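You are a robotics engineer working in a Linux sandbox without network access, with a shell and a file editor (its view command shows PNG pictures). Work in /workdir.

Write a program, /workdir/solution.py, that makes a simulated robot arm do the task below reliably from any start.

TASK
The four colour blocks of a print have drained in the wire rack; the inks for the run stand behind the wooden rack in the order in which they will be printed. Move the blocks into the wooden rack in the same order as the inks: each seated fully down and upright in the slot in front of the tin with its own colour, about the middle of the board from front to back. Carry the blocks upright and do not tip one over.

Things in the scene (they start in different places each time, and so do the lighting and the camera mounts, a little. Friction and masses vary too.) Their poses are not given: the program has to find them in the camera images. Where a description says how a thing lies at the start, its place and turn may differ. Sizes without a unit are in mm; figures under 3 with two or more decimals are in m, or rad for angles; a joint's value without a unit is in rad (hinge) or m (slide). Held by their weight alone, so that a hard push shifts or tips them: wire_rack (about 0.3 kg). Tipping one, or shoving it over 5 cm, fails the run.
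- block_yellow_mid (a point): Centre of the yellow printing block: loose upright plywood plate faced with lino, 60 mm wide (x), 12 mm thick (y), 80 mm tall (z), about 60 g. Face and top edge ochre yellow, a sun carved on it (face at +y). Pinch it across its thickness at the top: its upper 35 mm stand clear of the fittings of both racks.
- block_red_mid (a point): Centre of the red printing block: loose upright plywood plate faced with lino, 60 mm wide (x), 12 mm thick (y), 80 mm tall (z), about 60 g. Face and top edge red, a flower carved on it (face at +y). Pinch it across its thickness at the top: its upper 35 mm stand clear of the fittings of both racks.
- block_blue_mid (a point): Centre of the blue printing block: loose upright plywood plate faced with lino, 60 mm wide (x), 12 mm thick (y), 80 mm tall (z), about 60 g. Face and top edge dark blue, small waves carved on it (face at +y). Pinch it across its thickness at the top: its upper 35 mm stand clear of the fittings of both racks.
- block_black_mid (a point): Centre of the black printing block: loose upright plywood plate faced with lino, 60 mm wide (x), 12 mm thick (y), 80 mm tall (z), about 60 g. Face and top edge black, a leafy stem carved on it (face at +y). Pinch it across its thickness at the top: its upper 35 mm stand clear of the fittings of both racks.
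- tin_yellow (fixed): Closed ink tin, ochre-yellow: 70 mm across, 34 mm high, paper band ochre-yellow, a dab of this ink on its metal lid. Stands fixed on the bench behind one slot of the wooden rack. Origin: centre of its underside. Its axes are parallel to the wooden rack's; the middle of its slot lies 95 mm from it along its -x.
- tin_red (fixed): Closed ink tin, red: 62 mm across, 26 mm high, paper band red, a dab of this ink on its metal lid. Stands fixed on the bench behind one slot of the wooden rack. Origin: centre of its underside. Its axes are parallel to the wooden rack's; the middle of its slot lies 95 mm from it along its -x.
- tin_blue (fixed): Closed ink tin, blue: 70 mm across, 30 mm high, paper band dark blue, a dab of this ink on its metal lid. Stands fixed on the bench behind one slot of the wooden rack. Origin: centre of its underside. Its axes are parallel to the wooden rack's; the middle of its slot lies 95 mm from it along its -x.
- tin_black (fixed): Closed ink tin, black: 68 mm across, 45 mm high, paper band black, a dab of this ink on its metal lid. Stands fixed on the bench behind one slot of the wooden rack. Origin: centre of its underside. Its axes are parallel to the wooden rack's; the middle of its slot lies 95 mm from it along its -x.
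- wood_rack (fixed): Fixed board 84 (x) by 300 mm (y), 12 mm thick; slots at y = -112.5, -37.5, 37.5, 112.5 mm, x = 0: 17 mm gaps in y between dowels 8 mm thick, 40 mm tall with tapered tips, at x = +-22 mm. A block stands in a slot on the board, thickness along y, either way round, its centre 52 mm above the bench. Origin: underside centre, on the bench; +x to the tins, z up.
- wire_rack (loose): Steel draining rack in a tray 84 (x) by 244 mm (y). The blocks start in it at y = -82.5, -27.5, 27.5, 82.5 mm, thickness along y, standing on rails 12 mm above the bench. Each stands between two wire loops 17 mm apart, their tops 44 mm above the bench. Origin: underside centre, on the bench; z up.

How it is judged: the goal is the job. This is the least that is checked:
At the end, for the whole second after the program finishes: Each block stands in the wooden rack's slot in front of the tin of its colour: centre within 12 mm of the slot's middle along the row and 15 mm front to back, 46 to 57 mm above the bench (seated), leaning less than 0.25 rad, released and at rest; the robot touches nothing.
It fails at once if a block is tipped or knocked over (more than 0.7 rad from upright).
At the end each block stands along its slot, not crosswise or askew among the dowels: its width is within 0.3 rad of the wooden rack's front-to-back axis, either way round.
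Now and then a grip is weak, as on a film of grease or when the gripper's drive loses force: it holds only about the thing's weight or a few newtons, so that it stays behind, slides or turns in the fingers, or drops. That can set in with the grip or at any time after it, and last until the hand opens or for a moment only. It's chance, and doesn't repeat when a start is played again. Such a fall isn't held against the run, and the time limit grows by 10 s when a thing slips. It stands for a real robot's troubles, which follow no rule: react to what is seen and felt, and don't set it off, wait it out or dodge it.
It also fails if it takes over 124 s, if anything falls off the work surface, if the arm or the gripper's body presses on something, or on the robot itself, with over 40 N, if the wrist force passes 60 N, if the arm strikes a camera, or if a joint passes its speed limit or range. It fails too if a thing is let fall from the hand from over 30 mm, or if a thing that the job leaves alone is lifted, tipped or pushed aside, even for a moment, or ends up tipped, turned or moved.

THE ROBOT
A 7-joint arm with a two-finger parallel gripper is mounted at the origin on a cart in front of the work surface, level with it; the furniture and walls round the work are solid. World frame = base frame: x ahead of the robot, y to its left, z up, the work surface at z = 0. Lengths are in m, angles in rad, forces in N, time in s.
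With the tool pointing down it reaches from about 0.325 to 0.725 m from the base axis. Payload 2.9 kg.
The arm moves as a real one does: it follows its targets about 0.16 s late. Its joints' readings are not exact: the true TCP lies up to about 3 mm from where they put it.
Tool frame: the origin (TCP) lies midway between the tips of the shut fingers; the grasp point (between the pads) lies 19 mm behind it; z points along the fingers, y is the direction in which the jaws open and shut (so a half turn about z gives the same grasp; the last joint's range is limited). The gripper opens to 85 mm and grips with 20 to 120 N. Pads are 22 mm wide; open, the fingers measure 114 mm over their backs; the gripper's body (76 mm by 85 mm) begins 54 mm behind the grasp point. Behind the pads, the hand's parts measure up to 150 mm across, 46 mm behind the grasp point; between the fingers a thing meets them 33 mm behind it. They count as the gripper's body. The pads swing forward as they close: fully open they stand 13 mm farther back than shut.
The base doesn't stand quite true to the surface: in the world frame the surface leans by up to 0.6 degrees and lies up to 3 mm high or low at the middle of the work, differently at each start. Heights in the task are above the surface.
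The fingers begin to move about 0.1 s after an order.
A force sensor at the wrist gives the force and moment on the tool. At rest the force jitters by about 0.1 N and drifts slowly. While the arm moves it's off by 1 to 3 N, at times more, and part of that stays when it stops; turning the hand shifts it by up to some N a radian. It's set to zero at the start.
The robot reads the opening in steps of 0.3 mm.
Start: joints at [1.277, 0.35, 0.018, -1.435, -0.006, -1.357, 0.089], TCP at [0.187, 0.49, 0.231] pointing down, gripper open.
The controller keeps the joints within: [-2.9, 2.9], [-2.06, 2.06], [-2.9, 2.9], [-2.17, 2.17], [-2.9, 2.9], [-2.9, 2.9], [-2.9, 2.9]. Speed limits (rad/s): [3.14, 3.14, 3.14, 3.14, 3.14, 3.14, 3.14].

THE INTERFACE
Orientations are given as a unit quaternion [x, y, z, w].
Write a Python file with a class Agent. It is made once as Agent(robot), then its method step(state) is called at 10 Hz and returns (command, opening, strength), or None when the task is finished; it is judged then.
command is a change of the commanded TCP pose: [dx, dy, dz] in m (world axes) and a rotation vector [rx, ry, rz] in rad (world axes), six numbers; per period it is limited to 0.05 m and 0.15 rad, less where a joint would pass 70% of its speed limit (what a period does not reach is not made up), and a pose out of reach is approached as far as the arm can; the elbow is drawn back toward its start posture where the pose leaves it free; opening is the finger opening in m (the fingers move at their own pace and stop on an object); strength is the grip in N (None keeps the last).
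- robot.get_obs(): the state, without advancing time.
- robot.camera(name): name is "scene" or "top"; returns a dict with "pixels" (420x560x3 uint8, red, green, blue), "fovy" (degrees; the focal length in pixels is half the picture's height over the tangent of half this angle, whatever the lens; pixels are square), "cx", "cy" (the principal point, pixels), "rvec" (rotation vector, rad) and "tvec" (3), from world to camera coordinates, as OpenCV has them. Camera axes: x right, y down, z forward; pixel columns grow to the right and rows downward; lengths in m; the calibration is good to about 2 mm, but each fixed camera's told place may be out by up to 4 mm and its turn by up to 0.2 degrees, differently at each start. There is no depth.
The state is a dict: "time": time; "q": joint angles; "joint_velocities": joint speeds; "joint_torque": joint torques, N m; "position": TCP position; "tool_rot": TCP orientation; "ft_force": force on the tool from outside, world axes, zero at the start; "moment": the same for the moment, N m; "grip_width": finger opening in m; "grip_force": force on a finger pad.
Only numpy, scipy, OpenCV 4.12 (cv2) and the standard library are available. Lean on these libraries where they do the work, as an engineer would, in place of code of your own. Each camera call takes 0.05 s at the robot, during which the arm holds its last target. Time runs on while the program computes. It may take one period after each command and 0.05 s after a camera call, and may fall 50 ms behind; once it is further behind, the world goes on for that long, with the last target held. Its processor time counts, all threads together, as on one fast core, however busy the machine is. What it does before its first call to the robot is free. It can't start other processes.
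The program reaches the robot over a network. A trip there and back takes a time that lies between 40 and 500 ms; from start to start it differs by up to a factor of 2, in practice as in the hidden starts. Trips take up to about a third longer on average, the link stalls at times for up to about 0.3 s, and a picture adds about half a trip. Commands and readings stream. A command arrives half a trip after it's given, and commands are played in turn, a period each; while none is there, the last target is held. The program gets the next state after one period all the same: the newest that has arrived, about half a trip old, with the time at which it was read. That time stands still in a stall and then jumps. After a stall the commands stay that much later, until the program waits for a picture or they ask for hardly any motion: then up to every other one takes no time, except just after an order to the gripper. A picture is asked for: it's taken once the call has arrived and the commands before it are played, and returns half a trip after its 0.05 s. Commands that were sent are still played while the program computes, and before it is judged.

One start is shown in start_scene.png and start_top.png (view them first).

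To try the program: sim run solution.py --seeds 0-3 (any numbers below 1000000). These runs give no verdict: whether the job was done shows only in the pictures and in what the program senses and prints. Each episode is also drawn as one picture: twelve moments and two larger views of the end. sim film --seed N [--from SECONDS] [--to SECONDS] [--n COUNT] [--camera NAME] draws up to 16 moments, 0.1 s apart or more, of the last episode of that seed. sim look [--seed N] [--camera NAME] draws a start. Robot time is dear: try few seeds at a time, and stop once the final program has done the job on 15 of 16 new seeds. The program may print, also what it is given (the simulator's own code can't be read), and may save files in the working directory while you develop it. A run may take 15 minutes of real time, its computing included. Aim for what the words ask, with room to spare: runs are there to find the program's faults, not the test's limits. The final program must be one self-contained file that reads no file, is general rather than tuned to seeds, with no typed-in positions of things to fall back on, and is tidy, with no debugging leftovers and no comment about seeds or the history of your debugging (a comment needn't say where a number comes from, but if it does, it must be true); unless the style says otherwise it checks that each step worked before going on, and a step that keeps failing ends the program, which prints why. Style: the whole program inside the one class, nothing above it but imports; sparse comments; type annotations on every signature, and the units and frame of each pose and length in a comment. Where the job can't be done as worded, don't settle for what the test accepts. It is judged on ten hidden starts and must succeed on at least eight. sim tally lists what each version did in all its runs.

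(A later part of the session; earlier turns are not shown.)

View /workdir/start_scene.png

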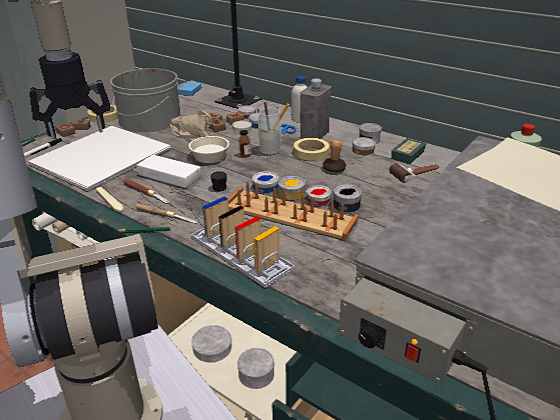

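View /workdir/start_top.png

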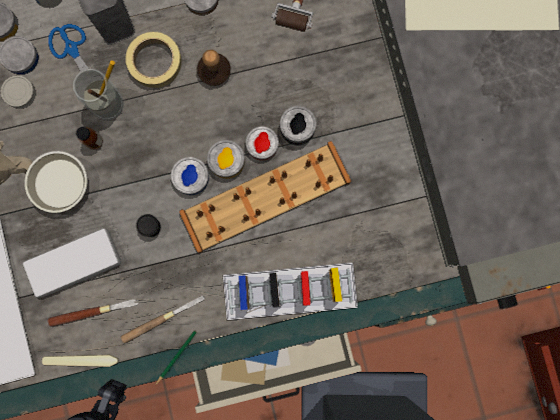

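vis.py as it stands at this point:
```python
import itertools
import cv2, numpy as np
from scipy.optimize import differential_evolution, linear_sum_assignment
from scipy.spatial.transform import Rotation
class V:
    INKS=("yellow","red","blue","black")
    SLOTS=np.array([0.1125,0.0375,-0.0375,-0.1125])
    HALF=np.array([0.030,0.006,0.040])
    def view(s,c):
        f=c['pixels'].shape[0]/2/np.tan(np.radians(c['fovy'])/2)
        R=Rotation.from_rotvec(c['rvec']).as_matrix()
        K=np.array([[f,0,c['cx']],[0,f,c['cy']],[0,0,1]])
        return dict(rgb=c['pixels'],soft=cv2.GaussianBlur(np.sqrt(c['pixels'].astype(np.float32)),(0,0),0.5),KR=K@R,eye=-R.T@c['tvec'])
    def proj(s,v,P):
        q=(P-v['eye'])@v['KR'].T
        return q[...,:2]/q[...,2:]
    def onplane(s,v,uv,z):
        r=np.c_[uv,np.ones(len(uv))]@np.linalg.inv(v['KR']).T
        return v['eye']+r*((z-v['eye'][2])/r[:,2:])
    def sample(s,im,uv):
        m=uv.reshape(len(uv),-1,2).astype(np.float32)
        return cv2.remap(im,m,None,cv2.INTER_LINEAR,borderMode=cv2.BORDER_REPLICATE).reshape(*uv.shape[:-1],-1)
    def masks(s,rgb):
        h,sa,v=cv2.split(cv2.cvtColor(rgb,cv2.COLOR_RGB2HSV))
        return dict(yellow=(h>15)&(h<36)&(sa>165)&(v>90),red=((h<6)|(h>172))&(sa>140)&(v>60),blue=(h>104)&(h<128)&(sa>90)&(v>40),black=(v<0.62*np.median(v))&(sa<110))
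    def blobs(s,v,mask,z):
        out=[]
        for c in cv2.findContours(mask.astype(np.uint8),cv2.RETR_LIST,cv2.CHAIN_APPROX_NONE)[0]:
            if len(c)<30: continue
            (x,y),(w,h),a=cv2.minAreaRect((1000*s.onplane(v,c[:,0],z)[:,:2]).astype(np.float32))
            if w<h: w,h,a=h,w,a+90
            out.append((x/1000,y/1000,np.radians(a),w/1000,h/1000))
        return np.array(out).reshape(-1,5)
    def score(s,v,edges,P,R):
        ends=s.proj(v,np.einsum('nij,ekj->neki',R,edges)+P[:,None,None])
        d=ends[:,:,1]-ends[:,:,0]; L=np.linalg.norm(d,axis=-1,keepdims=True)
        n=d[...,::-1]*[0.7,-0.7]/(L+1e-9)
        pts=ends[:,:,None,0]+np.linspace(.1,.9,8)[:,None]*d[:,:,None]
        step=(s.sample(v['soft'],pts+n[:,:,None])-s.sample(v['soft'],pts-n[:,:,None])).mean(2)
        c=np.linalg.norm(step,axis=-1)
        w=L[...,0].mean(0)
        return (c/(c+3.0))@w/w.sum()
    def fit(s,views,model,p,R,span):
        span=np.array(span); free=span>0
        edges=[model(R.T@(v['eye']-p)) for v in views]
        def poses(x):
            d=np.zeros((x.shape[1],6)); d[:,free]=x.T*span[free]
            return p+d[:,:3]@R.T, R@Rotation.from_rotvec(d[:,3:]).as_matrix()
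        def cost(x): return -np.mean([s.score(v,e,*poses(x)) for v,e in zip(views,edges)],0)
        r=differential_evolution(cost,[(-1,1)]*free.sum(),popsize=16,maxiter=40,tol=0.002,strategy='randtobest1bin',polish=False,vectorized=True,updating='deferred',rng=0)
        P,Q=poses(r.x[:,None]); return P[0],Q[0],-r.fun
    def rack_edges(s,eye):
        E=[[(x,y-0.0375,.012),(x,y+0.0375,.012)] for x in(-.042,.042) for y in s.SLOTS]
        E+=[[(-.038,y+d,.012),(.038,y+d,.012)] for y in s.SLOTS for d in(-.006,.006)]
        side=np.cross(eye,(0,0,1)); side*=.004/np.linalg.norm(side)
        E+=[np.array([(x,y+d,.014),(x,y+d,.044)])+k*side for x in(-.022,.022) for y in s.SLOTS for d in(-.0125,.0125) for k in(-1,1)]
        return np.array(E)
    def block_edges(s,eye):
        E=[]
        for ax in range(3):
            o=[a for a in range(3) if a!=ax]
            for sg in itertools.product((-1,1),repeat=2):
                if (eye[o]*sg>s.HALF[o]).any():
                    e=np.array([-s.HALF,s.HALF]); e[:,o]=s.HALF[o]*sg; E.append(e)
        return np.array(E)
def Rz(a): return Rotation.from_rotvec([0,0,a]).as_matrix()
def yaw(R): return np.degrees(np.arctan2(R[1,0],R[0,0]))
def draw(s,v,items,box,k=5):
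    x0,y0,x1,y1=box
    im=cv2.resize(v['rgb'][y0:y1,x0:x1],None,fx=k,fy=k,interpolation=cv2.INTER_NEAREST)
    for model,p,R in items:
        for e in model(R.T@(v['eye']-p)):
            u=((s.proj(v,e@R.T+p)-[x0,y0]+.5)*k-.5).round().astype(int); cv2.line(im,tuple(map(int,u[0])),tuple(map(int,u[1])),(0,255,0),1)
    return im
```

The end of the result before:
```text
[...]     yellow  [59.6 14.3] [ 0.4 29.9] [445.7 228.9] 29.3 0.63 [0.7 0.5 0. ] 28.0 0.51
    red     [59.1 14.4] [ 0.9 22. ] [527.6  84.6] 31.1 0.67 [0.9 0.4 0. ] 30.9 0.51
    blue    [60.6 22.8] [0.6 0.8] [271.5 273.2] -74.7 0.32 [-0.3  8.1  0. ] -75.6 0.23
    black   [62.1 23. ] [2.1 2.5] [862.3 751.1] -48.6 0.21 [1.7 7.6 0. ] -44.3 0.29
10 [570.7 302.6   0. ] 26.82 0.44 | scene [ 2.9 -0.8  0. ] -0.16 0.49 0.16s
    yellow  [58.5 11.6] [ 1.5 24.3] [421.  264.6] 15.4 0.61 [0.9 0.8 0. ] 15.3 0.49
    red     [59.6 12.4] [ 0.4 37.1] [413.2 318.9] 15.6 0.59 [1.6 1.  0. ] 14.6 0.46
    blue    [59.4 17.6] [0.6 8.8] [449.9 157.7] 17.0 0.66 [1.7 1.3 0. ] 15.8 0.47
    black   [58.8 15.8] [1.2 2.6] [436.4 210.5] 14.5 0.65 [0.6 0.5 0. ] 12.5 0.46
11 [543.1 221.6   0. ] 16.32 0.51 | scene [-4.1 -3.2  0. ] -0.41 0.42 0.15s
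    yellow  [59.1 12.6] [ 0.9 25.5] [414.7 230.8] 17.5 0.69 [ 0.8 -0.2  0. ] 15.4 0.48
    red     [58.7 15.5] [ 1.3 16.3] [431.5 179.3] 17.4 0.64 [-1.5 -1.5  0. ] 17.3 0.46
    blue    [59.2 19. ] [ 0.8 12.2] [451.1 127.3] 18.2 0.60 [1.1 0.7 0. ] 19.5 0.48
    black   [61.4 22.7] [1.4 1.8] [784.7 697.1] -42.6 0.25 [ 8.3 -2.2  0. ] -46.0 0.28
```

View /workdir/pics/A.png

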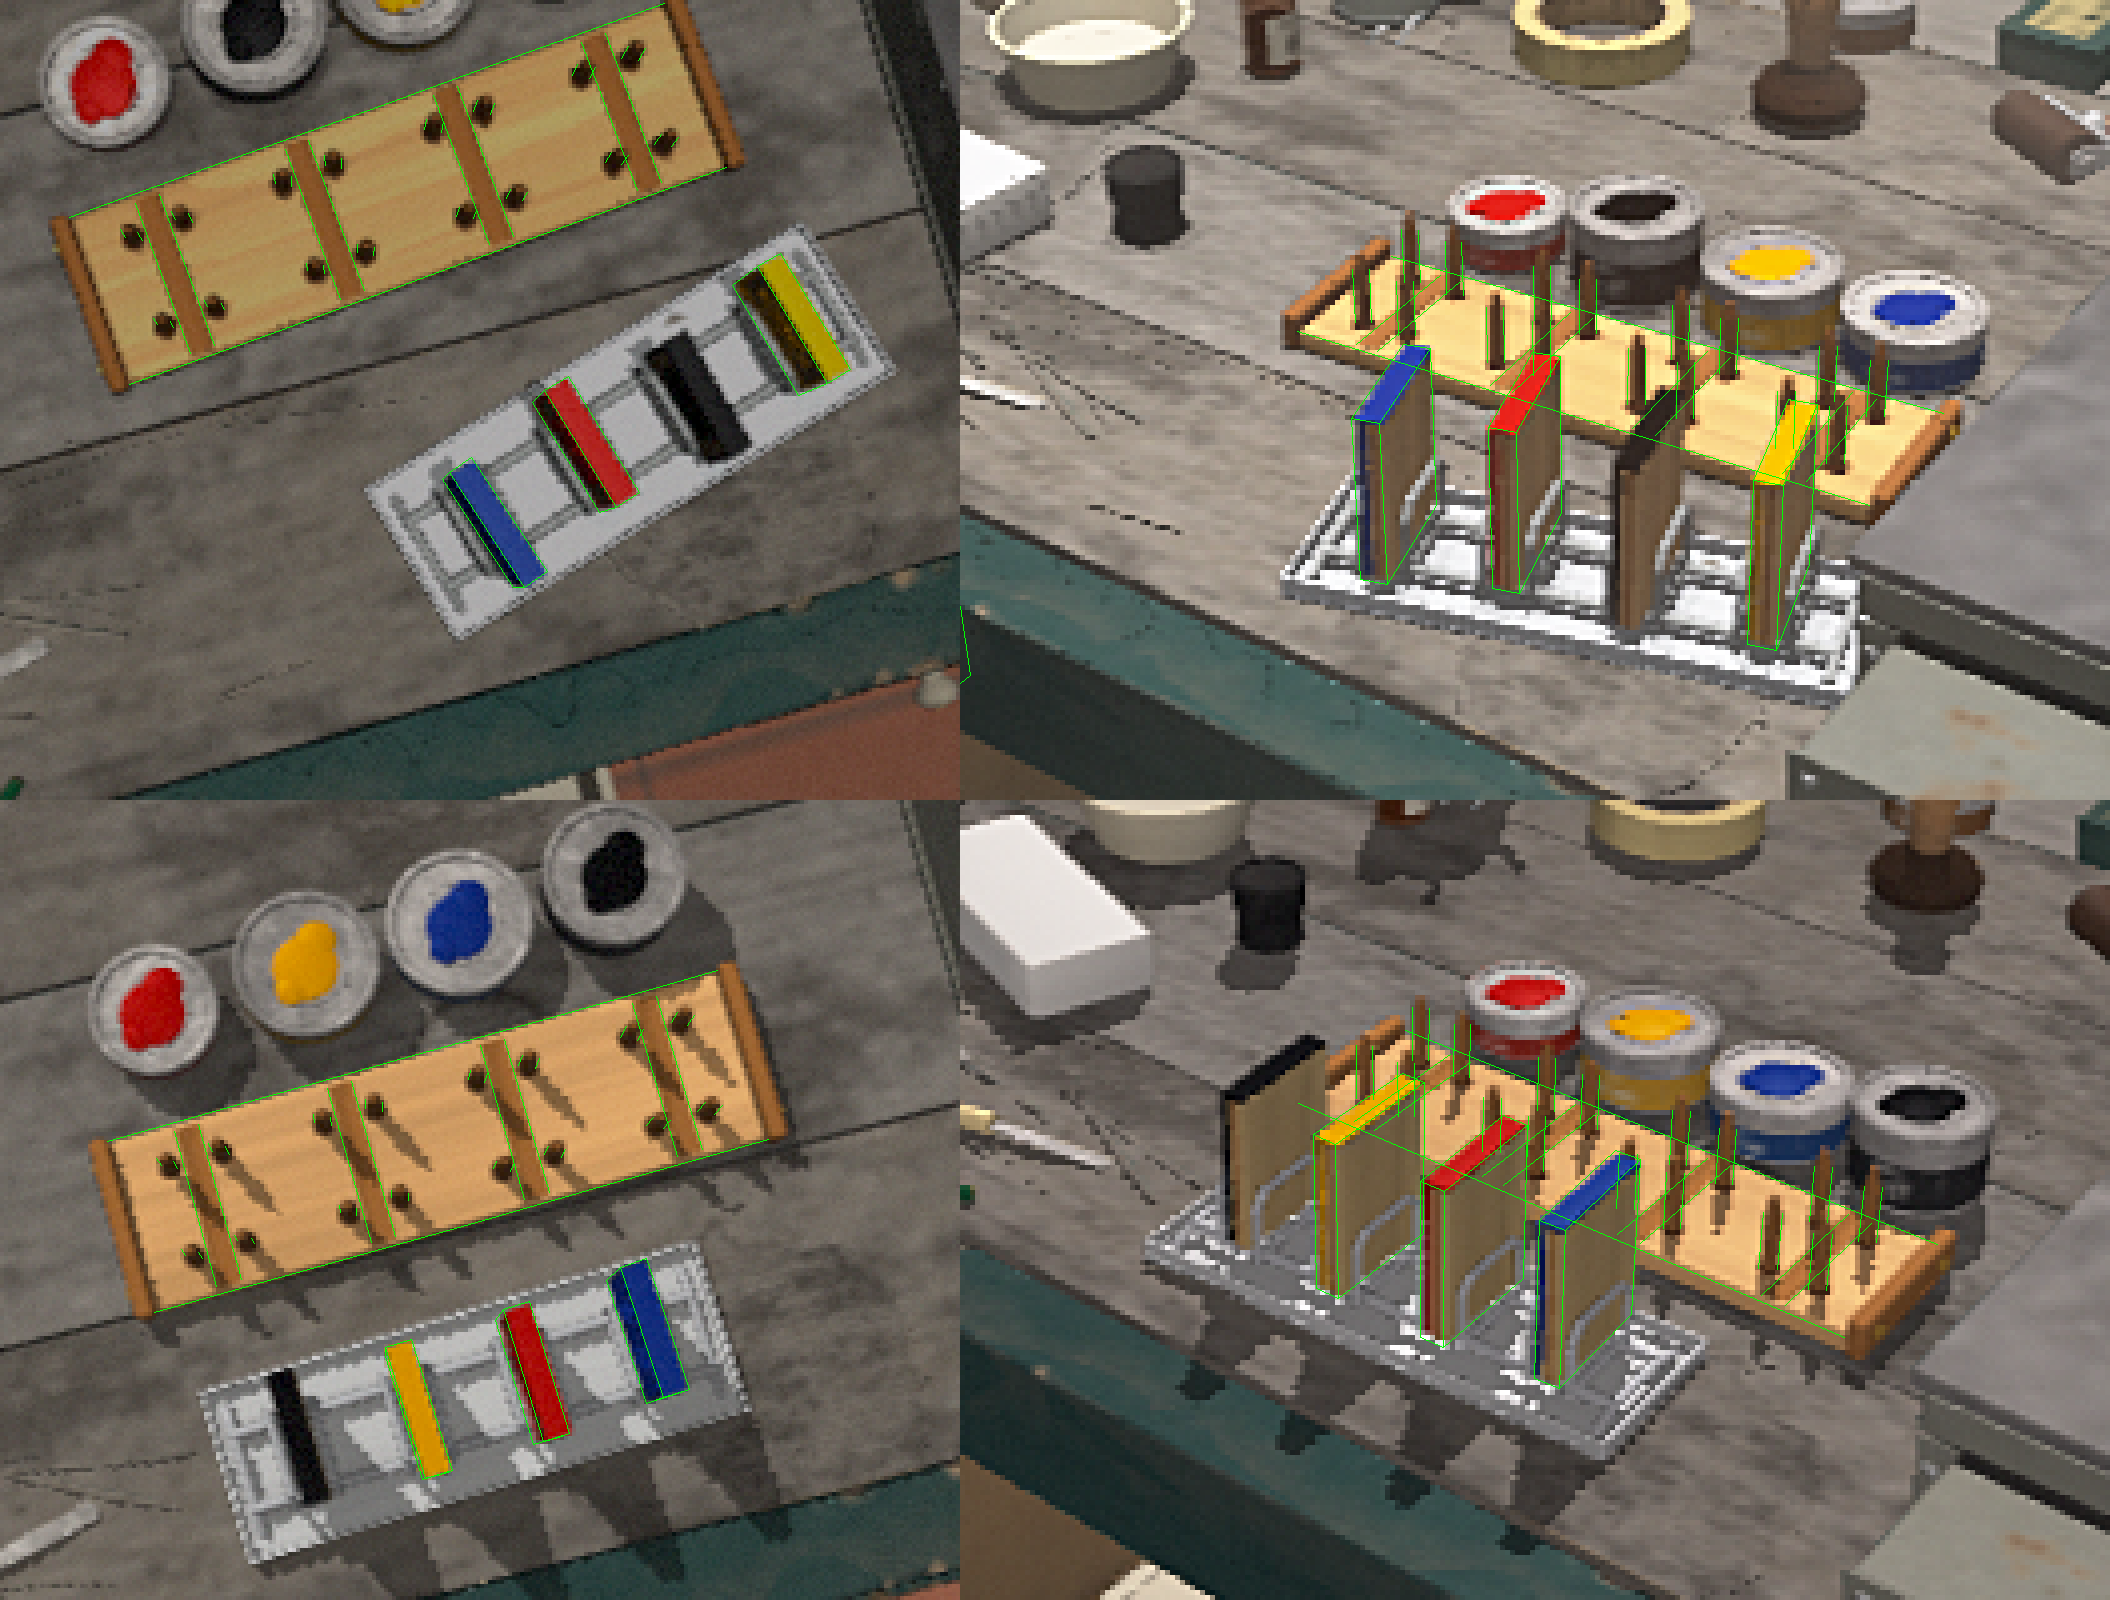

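```bash
cd /workdir; cat > solution.py <<'E'
import itertools
from typing import Any, Callable, Generator, Optional

import cv2
import numpy as np
from scipy.optimize import differential_evolution, linear_sum_assignment
from scipy.spatial.transform import Rotation


class Agent:
    INKS = ("yellow", "red", "blue", "black")
    SLOTS = np.array([0.1125, 0.0375, -0.0375, -0.1125])
    HALF = np.array([0.030, 0.006, 0.040])
    SEAT = 0.052
    GRIP_Z = 0.064
    CLEAR_Z = 0.115
    OPEN = 0.036
    STRENGTH = 25.0
    DOWN = np.diag([1.0, -1.0, -1.0])

    def __init__(self, robot):
        self.robot = robot
        self.opening = self.OPEN
        self.scene_shift = np.zeros(3)
        self.script = self._run()

    def step(self, state):
        self.state = state
        try:
            return next(self.script), self.opening, self.STRENGTH
        except StopIteration:
            return None
        except RuntimeError as error:
            print("Giving up:", error)
            return None

    def log(self, *a): pass

    def _run(self):
        self.target = np.array(self.state["position"])
        self.turn = Rotation.from_quat(self.state["tool_rot"])
        top, scene = self._view("top"), self._view("scene")
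        self._find_rack(top, scene)
        order = self._read_tins(top)
        blocks = self._find_blocks(top, scene)
        self.log(order, self.offset*1000)
        for ink, y in zip(order, self.SLOTS):
            p, R = blocks[ink]
            R = Rotation.from_matrix(R)
            at = p + self.offset
            yield from self._move([at[0], at[1], self.CLEAR_Z], R.as_matrix() @ self.DOWN, 0.25)
            yield from self._settle()
            self._view("top")
            v = self._view("scene")
            p1, R1, q = self._fit([v], self._block_edges, p, R.as_matrix(), [.006, .006, 0, 0, 0, 0])
            self.log(ink, "rest", (p1-p)@R1*1000, q)
            yield from self._move([at[0], at[1], self.GRIP_Z], None, 0.08)
            yield from self._settle()
            self.opening = 0.0
            yield from self._hold(14)
            v = self._view("scene")
            yield from self._hold(1)
            self.log("grip", self.state["grip_width"], self.state["grip_force"], self.state["ft_force"], (self.state["position"]-self.target)*1000)
            rel = np.array([0, 0, self.SEAT - self.state["position"][2]])
            yield from self._move([at[0], at[1], self.GRIP_Z + 0.095], None, 0.12)
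            slot = self.rack_p + self.rack_R @ [0, y, 0] + self.offset
            yield from self._move([slot[0], slot[1], self.GRIP_Z + 0.095], self.rack_R @ self.DOWN, 0.2)
            yield from self._move([slot[0], slot[1], self.GRIP_Z + 0.052], None, 0.1)
            yield from self._settle()
            self._view("top")
            v = self._view("scene")
            yield from self._hold(1)
            e = self.state["position"] - self.offset + rel
            p2, R2, q = self._fit([v], self._held_edges, e, self.rack_R, [0, .01, .012, 0, .15, 0])
            self.log("held", (p2-e)@self.rack_R*1000, Rotation.from_matrix(self.rack_R.T@R2).as_rotvec(), q)
            dy = (p2 - self.rack_p) @ self.rack_R[:, 1] - y
            self.offset = self.offset - ((p2-e)@self.rack_R[:,1]) * self.rack_R[:, 1]
            yield from self._move(self.target - dy * self.rack_R[:, 1], None, 0.05)
            yield from self._settle()
            v = self._view("scene")
            yield from self._hold(1)
            e = self.state["position"] - self.offset + rel
            p2, R2, q = self._fit([v], self._held_edges, e, self.rack_R, [0, .01, .012, 0, .15, 0])
            self.log("held", (p2-e)@self.rack_R*1000, Rotation.from_matrix(self.rack_R.T@R2).as_rotvec(), q, 'dy',1000*((p2 - self.rack_p) @ self.rack_R[:, 1] - y))
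            f0 = self.state["ft_force"]
            while self.target[2] > self.GRIP_Z - 0.005 and self.state["ft_force"][2] - f0[2] < 5:
                d = np.array([0, 0, -0.003 if self.target[2] > self.GRIP_Z + 0.006 else -0.0005, 0, 0, 0])
                self.target = self.target + d[:3]
                yield d
            yield from self._hold(6)
            self.log("seat", self.state["ft_force"] - f0, self.state["position"][2], self.target[2])
            self.opening = self.OPEN
            yield from self._hold(6)
            yield from self._move([self.target[0], self.target[1], self.CLEAR_Z], None, 0.12)
        yield from self._move([0.3, 0.42, 0.22], None, 0.25)
        yield from self._settle()
        self._view("top"), self._view("scene")

    def _hold(self, periods):
        for _ in range(periods):
            yield np.zeros(6)

    def _move(self, goal, R, speed):
        shift = np.asarray(goal) - self.target
        twist = np.zeros(3) if R is None else (Rotation.from_matrix(R) * self.turn.inv()).as_rotvec()
        periods = 2 + int(10 * max(np.linalg.norm(shift) / speed, np.linalg.norm(twist) / 0.7))
        for share in np.diff(0.5 - 0.5 * np.cos(np.linspace(0, np.pi, periods + 1))):
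            self.target = self.target + share * shift
            self.turn = Rotation.from_rotvec(share * twist) * self.turn
            yield share * np.r_[shift, twist]

    def _settle(self):
        yield from self._hold(10)
        self.log("  err", (self.state["position"]-self.target)*1000, (Rotation.from_quat(self.state["tool_rot"])*self.turn.inv()).as_rotvec()*1000)

    def _view(self, name):
        shot = self.robot.camera(name)
        rgb = shot["pixels"]
        f = rgb.shape[0] / 2 / np.tan(np.radians(shot["fovy"]) / 2)
        R = Rotation.from_rotvec(shot["rvec"]).as_matrix()
        return {
            "rgb": rgb,
            "soft": cv2.GaussianBlur(np.sqrt(rgb.astype(np.float32)), (0, 0), 0.5),
            "KR": np.array([[f, 0, shot["cx"]], [0, f, shot["cy"]], [0, 0, 1]]) @ R,
            "eye": -R.T @ shot["tvec"] + (self.scene_shift if name == "scene" else 0),
        }

    def _project(self, view, points):
        rays = (points - view["eye"]) @ view["KR"].T
        return rays[..., :2] / rays[..., 2:]

    def _sample(self, image, uv):
        grid = uv.reshape(len(uv), -1, 2).astype(np.float32)
        return cv2.remap(image, grid, None, cv2.INTER_LINEAR, borderMode=cv2.BORDER_REPLICATE).reshape(*uv.shape[:-1], -1)

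    def _ink_masks(self, view):
        h, s, v = cv2.split(cv2.cvtColor(view["rgb"], cv2.COLOR_RGB2HSV))
        return {
            "yellow": (h > 15) & (h < 36) & (s > 165) & (v > 90),
            "red": ((h < 6) | (h > 172)) & (s > 140) & (v > 60),
            "blue": (h > 104) & (h < 128) & (s > 90) & (v > 40),
            "black": (v < 0.7 * np.median(v)) & (s < 110),
        }

    def _blobs(self, view, mask, z):
        boxes = []
        for contour in cv2.findContours(mask.astype(np.uint8), cv2.RETR_LIST, cv2.CHAIN_APPROX_NONE)[0]:
            if len(contour) >= 30:
                rays = np.c_[contour[:, 0], np.ones(len(contour))] @ np.linalg.inv(view["KR"]).T
                points = view["eye"] + rays * (z - view["eye"][2]) / rays[:, 2:]
                centre, size, angle = cv2.minAreaRect(points[:, :2].astype(np.float32))
                boxes.append((*centre, np.radians(angle + 90 * (size[0] < size[1])), max(size), min(size)))
        return np.array(boxes).reshape(-1, 5)

    def _yawed(self, yaw):
        return Rotation.from_rotvec([0, 0, (yaw + np.pi / 2) % np.pi - np.pi / 2]).as_matrix()

    def _contrast(self, view, edges, p, R):
        ends = self._project(view, np.einsum("nij,ekj->neki", R, edges) + p[:, None, None])
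        along = ends[:, :, 1:] - ends[:, :, :1]
        length = np.linalg.norm(along, axis=-1, keepdims=True) + 1e-9
        across = along[..., ::-1] * [0.7, -0.7] / length
        points = ends[:, :, :1] + np.linspace(0.1, 0.9, 8)[:, None] * along
        jump = self._sample(view["soft"], points + across) - self._sample(view["soft"], points - across)
        jump = np.linalg.norm(jump.mean(2), axis=-1)
        return np.average(jump / (jump + 3.0), axis=1, weights=length.mean(0).ravel())

    def _fit(self, views, model, p, R, span):
        span = np.array(span)
        free = span > 0
        edges = [model((view["eye"] - p) @ R) for view in views]

        def poses(x):
            change = np.zeros((x.shape[1], 6))
            change[:, free] = x.T * span[free]
            return p + change[:, :3] @ R.T, R @ Rotation.from_rotvec(change[:, 3:]).as_matrix()

        def cost(x):
            return -np.mean([self._contrast(v, e, *poses(x)) for v, e in zip(views, edges)], axis=0)

        best = differential_evolution(cost, [(-1, 1)] * free.sum(), strategy="randtobest1bin", popsize=16, maxiter=40,
                                      tol=0.002, polish=False, vectorized=True, updating="deferred", rng=0)
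        ps, Rs = poses(best.x[:, None])
        return ps[0], Rs[0], -best.fun

    def _rack_edges(self, eye):
        sides = [[(x, y - 0.0375, 0.012), (x, y + 0.0375, 0.012)] for x in (-0.042, 0.042) for y in self.SLOTS]
        stripes = [[(-0.038, y + d, 0.012), (0.038, y + d, 0.012)] for y in self.SLOTS for d in (-0.006, 0.006)]
        radius = 0.004 * np.cross(eye, (0, 0, 1)) / np.linalg.norm(eye[:2])
        dowels = [np.array([(x, y + d, 0.014), (x, y + d, 0.044)]) + side * radius
                  for x, y, d, side in itertools.product((-0.022, 0.022), self.SLOTS, (-0.0125, 0.0125), (-1, 1))]
        return np.array(sides + stripes + dowels)

    def _block_edges(self, eye):
        edges = []
        for axes, signs in itertools.product(([0, 1], [0, 2], [1, 2]), itertools.product((-1, 1), repeat=2)):
            if (eye[axes] * signs > self.HALF[axes]).any():
                edge = np.array([-self.HALF, self.HALF])
                edge[:, axes] = self.HALF[axes] * signs
                edges.append(edge)
        return np.array(edges)

    def _held_edges(self, eye):
        edges = self._block_edges(eye)
        return edges[edges[:, 0, 2] < 0]

    def _find_rack(self, top, scene):
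        wood = cv2.inRange(cv2.cvtColor(top["rgb"], cv2.COLOR_RGB2HSV), (7, 85, 70), (32, 255, 255))
        boxes = self._blobs(top, cv2.morphologyEx(wood, cv2.MORPH_CLOSE, np.ones((3, 3))), 0.012)
        x, y, angle = boxes[np.argmin(np.abs(boxes[:, 3:] - [0.32, 0.086]).sum(1)), :3]
        self.rack_p, self.rack_R, _ = self._fit([top], self._rack_edges, np.array([x, y, 0]), self._yawed(angle + np.pi / 2), [.005, .005, 0, 0, 0, .03])
        seen, _, _ = self._fit([scene], self._rack_edges, self.rack_p, self.rack_R, [.016, .012, 0, 0, 0, 0])
        self.scene_shift = self.rack_p - seen
        scene["eye"] = scene["eye"] + self.scene_shift
        self.offset = -0.5 * self.scene_shift

    def _read_tins(self, top):
        patch = np.array(list(itertools.product(np.linspace(-0.008, 0.008, 5), repeat=2)))
        lids = np.array([[(0.095 + dx, y + dy, 0.034) for dx, dy in patch] for y in self.SLOTS])
        uv = self._project(top, lids @ self.rack_R.T + self.rack_p)
        masks = self._ink_masks(top)
        share = np.array([self._sample(masks[ink].astype(np.float32), uv).mean((1, 2)) for ink in self.INKS]).T
        slots, inks = linear_sum_assignment(share, maximize=True)
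        self.log(share[slots, inks])
        return [self.INKS[i] for i in inks]

    def _find_blocks(self, top, scene):
        blocks = {}
        for ink, mask in self._ink_masks(top).items():
            boxes = self._blobs(top, mask, 0.092)
            misfit = np.abs(boxes[:, 3] - 0.06) + 2 * np.maximum(0, np.abs(boxes[:, 4] - 0.018) - 0.008)
            if blocks:
                near = np.min([np.linalg.norm(boxes[:, :2] - p[:2], axis=1) for p, _ in blocks.values()], axis=0)
                misfit += np.maximum(0, near - 0.07)*(ink=="black")+ np.maximum(0, near - 0.18)+ (near<0.03)
            x, y, angle = boxes[np.argmin(misfit), :3]
            p, R, q = self._fit([top], self._block_edges, np.array([x, y, self.SEAT]), self._yawed(angle), [.006, .008, 0, 0, 0, .15])
            self.log(ink, p*1000, q)
            blocks[ink] = p, R
        return blocks
E
cat > dbg_tail.py <<'E'


import pickle as _pk, os as _os
np.set_printoptions(precision=2, suppress=True, linewidth=200)
_Base = Agent
class _Rob:
    def __init__(s, r, a): s.r, s.a = r, a
    def get_obs(s): return s.r.get_obs()
    def camera(s, n):
        c = s.r.camera(n); s.a.rec['pics'].append((n, len(s.a.rec['st']), c)); return c
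class Agent(_Base):
    def __init__(s, robot):
        s.rec = dict(pics=[], st=[], log=[]); s.name = None
        super().__init__(_Rob(robot, s))
    def log(s, *a):
        print('%.1f' % s.state['time'], *[round(x, 4) if isinstance(x, float) else x for x in a])
    def step(s, st):
        try:
            out = super().step(st)
        except Exception:
            s.save(); raise
        s.rec['st'].append((st, s.target.copy(), s.opening))
        if s.name is None:
            s.name = '/workdir/data/run_%s.pkl' % _os.urandom(3).hex(); print(s.name)
        if out is None or len(s.rec['st']) % 50 == 0: s.save()
        return out
    def save(s): _pk.dump(s.rec, open(s.name or '/workdir/data/x.pkl', 'wb'))
E
cat solution.py dbg_tail.py > dbg.py; time sim run dbg.py --seeds 0-1
```

```text
seed 0: stopped at 52.03 s: the force at the wrist passed 60 N (52.03 s)
  peaks (forces smoothed over 0.04 s; joint_speed as a share of its limit): {'wrist_N': 61.93, 'joint_speed': 0.29}
  printed:
    0.0 [0.94 1.   1.   1.  ]
    0.0 yellow [398.55 227.51  52.  ] 0.6918
    0.0 red [418.72 119.64  52.  ] 0.6408
    0.0 blue [375.61 278.68  52.  ] 0.5226
    0.0 black [410.91 172.43  52.  ] 0.6753
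    0.0 ['black', 'yellow', 'blue', 'red'] [ 0.29  1.82 -0.  ]
    /workdir/data/run_1aa5c7.pkl
    3.0   err [ 0.33 -0.83 -0.45] [-2.81  2.18  0.36]
    3.0 black rest [-0.17  1.48  0.  ] 0.4204
    5.1   err [ 0.07 -1.15 -1.02] [-3.41  3.34  0.03]
    6.7 grip 0.0116 28.8051 [ 0.26 -0.21 -0.7 ] [ 0.48 -0.97  0.25]
    10.3   err [ 0.4  -0.86  0.01] [-2.29  1.09  0.48]
    10.7 held [0.   0.72 4.44] [ 0.    0.01 -0.  ] 0.452
    11.9   err [ 0.31 -1.03 -0.64] [-2.82  2.02  0.23]
    12.1 held [0.   0.06 4.88] [ 0.  0. -0.] 0.4518 dy 0.0395
    15.5 seat [-1.5  -0.4  10.67] 0.0642 0.062
    18.5   err [ 0.48 -0.9   0.3 ] [-2.06  0.98  0.19]
    18.5 yellow rest [-0.02  1.75  0.  ] 0.3988
    20.6   err [ 0.39 -1.01  0.19] [-2.06  1.13  0.22]
    22.1 grip 0.0119 1.7471 [0.42 0.05 0.05] [ 0.03 -1.28 -0.14]
    25.6   err [ 0.38 -0.79  0.04] [-2.26  1.1   0.56]
    26.2 held [-0.    3.92 -6.56] [-0.    0.01 -0.  ] 0.3574
    27.4   err [ 0.58 -0.88  0.25] [-1.97  0.73  0.71]
    27.6 held [ 0.    2.06 -7.1 ] [-0.    0.02 -0.  ] 0.3792 dy 2.0375
    31.6 seat [-0.    0.03  0.29] 0.0593 0.059
    34.6   err [ 0.47 -1.04  0.56] [-1.75  0.53 -0.26]
    34.6 blue rest [1.59 2.11 0.  ] 0.4245
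    36.8   err [ 0.13 -1.28 -0.03] [-2.53  1.56  0.18]
    38.4 grip 0.0116 29.0539 [ 0.55 -0.41 -0.37] [ 0.56 -0.91  0.08]
    42.1   err [ 0.37 -1.04 -0.58] [-2.55  2.1   0.16]
    42.5 held [ 0.   -4.94  2.24] [-0.    0.05 -0.  ] 0.4422
    43.9   err [0.11 0.06 0.25] [-2.03  0.92  1.96]
    44.1 held [-0.    0.73  2.48] [-0.    0.03 -0.  ] 0.4367 dy 0.9001
    47.9 seat [-2.13  0.14 11.97] 0.0624 0.06
    50.9   err [ 0.53 -0.91  0.33] [-2.02  0.8  -0.13]
    50.9 red rest [ 5.96 -4.84  0.  ] 0.3477
seed 1: ran (71.27 s, 0.11 s of it while the program computed)
  peaks (forces smoothed over 0.04 s; joint_speed as a share of its limit): {'wrist_N': 11.66, 'joint_speed': 0.29}
  printed:
    0.0 [1.   1.   1.   0.75]
    0.0 yellow [403.73 305.85  52.  ] 0.6698
    0.0 red [400.99 251.04  52.  ] 0.6599
    0.0 blue [416.47 140.91  52.  ] 0.6487
    0.0 black [409.35 198.29  52.  ] 0.6412
    0.0 ['yellow', 'blue', 'red', 'black'] [ 1.36 -3.23 -0.  ]
    /workdir/data/run_7db6b6.pkl
    3.0   err [ 5.42 -1.63  2.9 ] [-5.77 -5.58 -4.68]
    3.0 yellow rest [0.73 2.42 0.  ] 0.4282
    5.1   err [ 5.01 -2.77  1.1 ] [-8.45 -2.91 -5.58]
    6.7 grip 0.0116 28.3649 [-0.67  0.82 -0.37] [ 5.47 -2.21  3.1 ]
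    10.1   err [ 4.68 -0.72  3.12] [-3.09 -7.61 -2.55]
    10.5 held [0.   4.73 0.94] [ 0.   -0.01  0.  ] 0.3952
    11.7   err [ 5.52 -2.27  3.03] [-3.1  -7.48 -5.45]
    11.9 held [-0.   -0.68 -0.12] [ 0.    0.01 -0.  ] 0.3843 dy -0.6378
    15.7 seat [-2.99  0.45 10.74] 0.0651 0.06
    18.8   err [ 5.04 -1.26  3.05] [-4.38 -5.04 -5.13]
    18.8 blue rest [ 0.8 -0.7  0. ] 0.5114
    20.9   err [ 5.26 -1.98  2.82] [-4.86 -4.81 -6.32]
    22.6 grip 0.0116 25.5483 [0.15 0.05 0.31] [ 5.36 -2.54  2.65]
    26.2   err [ 5.45 -2.35  3.06] [-3.27 -7.49 -5.31]
    26.5 held [ 0.   -6.8  -0.61] [-0.    0.06 -0.  ] 0.4662
    27.9   err [ 5.19 -2.01  2.88] [-3.12 -6.93 -5.39]
    28.2 held [-0.    0.2   3.37] [-0.    0.01  0.  ] 0.4594 dy 0.379
    32.1 seat [-2.23 -2.41 12.05] 0.0645 0.059
    35.3   err [ 5.79 -2.96  3.23] [-6.16 -6.08 -7.05]
    35.3 red rest [ 1.23 -4.56  0.  ] 0.4846
    37.3   err [ 5.44 -2.23  3.06] [-5.54 -5.52 -5.4 ]
    38.9 grip 0.0116 25.5636 [ 0.56 -0.32  2.69] [ 6.19 -2.59  3.06]
    42.8   err [ 5.22 -1.31  3.15] [-3.57 -7.72 -3.77]
    43.2 held [ 0.    5.61 -3.88] [-0.   -0.14  0.  ] 0.4306
    44.4   err [ 5.52 -2.27  2.9 ] [-2.92 -7.48 -5.2 ]
    44.6 held [ 0.   -0.44 -2.36] [-0.   -0.15  0.  ] 0.4325 dy -0.4166
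    48.4 seat [-3.66  1.69  9.07] 0.0647 0.06
    51.6   err [ 5.4  -2.09  3.1 ] [-5.46 -5.83 -5.15]
    51.6 black rest [ 0.52 -2.21  0.  ] 0.5231
    53.7   err [ 5.58 -2.43  3.07] [-5.35 -5.82 -5.86]
    55.4 grip 0.0116 28.4199 [-0.38  0.86  2.68] [ 5.36 -2.16  3.  ]
    59.4   err [ 5.39 -2.26  2.94] [-3.82 -7.26 -5.29]
    59.8 held [ 0.   -0.47  1.41] [-0.    0.12  0.  ] 0.5041
    61.1   err [5.1  0.31 3.05] [-2.69 -7.33 -1.75]
    61.3 held [0.   1.12 4.16] [0.   0.07 0.  ] 0.5148 dy 1.8198
    65.4 seat [-2.32  0.57 10.72] 0.0643 0.059
    69.7   err [ 5.64 -2.35  3.16] [-3.1  -8.01 -5.68]
seed 0 drawn, picture: /workdir/pics/film_14_0.png
seed 1 drawn, picture: /workdir/pics/film_14_1.png
2 run

real	4m13.922s
user	0m0.052s
sys	0m0.019s
```

View /workdir/pics/film_14_0.png

View /workdir/pics/film_14_1.png

```bash
cd /workdir; cat > show.py <<'E'
import sys,pickle,cv2,numpy as np
r=pickle.load(open(sys.argv[1],'rb')); name=sys.argv[2]
P=[p for p in r['pics'] if p[0]==name]
if len(sys.argv)>3: P=[P[int(i)] for i in sys.argv[3].split(',')]
box=(170,110,390,300) if name=='scene' else (170,90,430,330)
n=len(P); cols=min(n,4 if n>6 else 3); k=1960/cols/(box[2]-box[0])
ims=[]
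for _,i,c in P:
    im=cv2.resize(c['pixels'][box[1]:box[3],box[0]:box[2]],None,fx=k,fy=k,interpolation=cv2.INTER_CUBIC)
    cv2.putText(im,'%.1f'%r['st'][min(i,len(r['st'])-1)][0]['time'],(5,25),0,.8,(0,255,0),2); ims.append(im)
while len(ims)%cols: ims.append(ims[0]*0)
cv2.imwrite('pics/'+(sys.argv[4] if len(sys.argv)>4 else 'A')+'.png',np.vstack([np.hstack(ims[i:i+cols]) for i in range(0,len(ims),cols)])[...,::-1])
E
python3 show.py data/run_1aa5c7.pkl scene
```

View /workdir/pics/A.png

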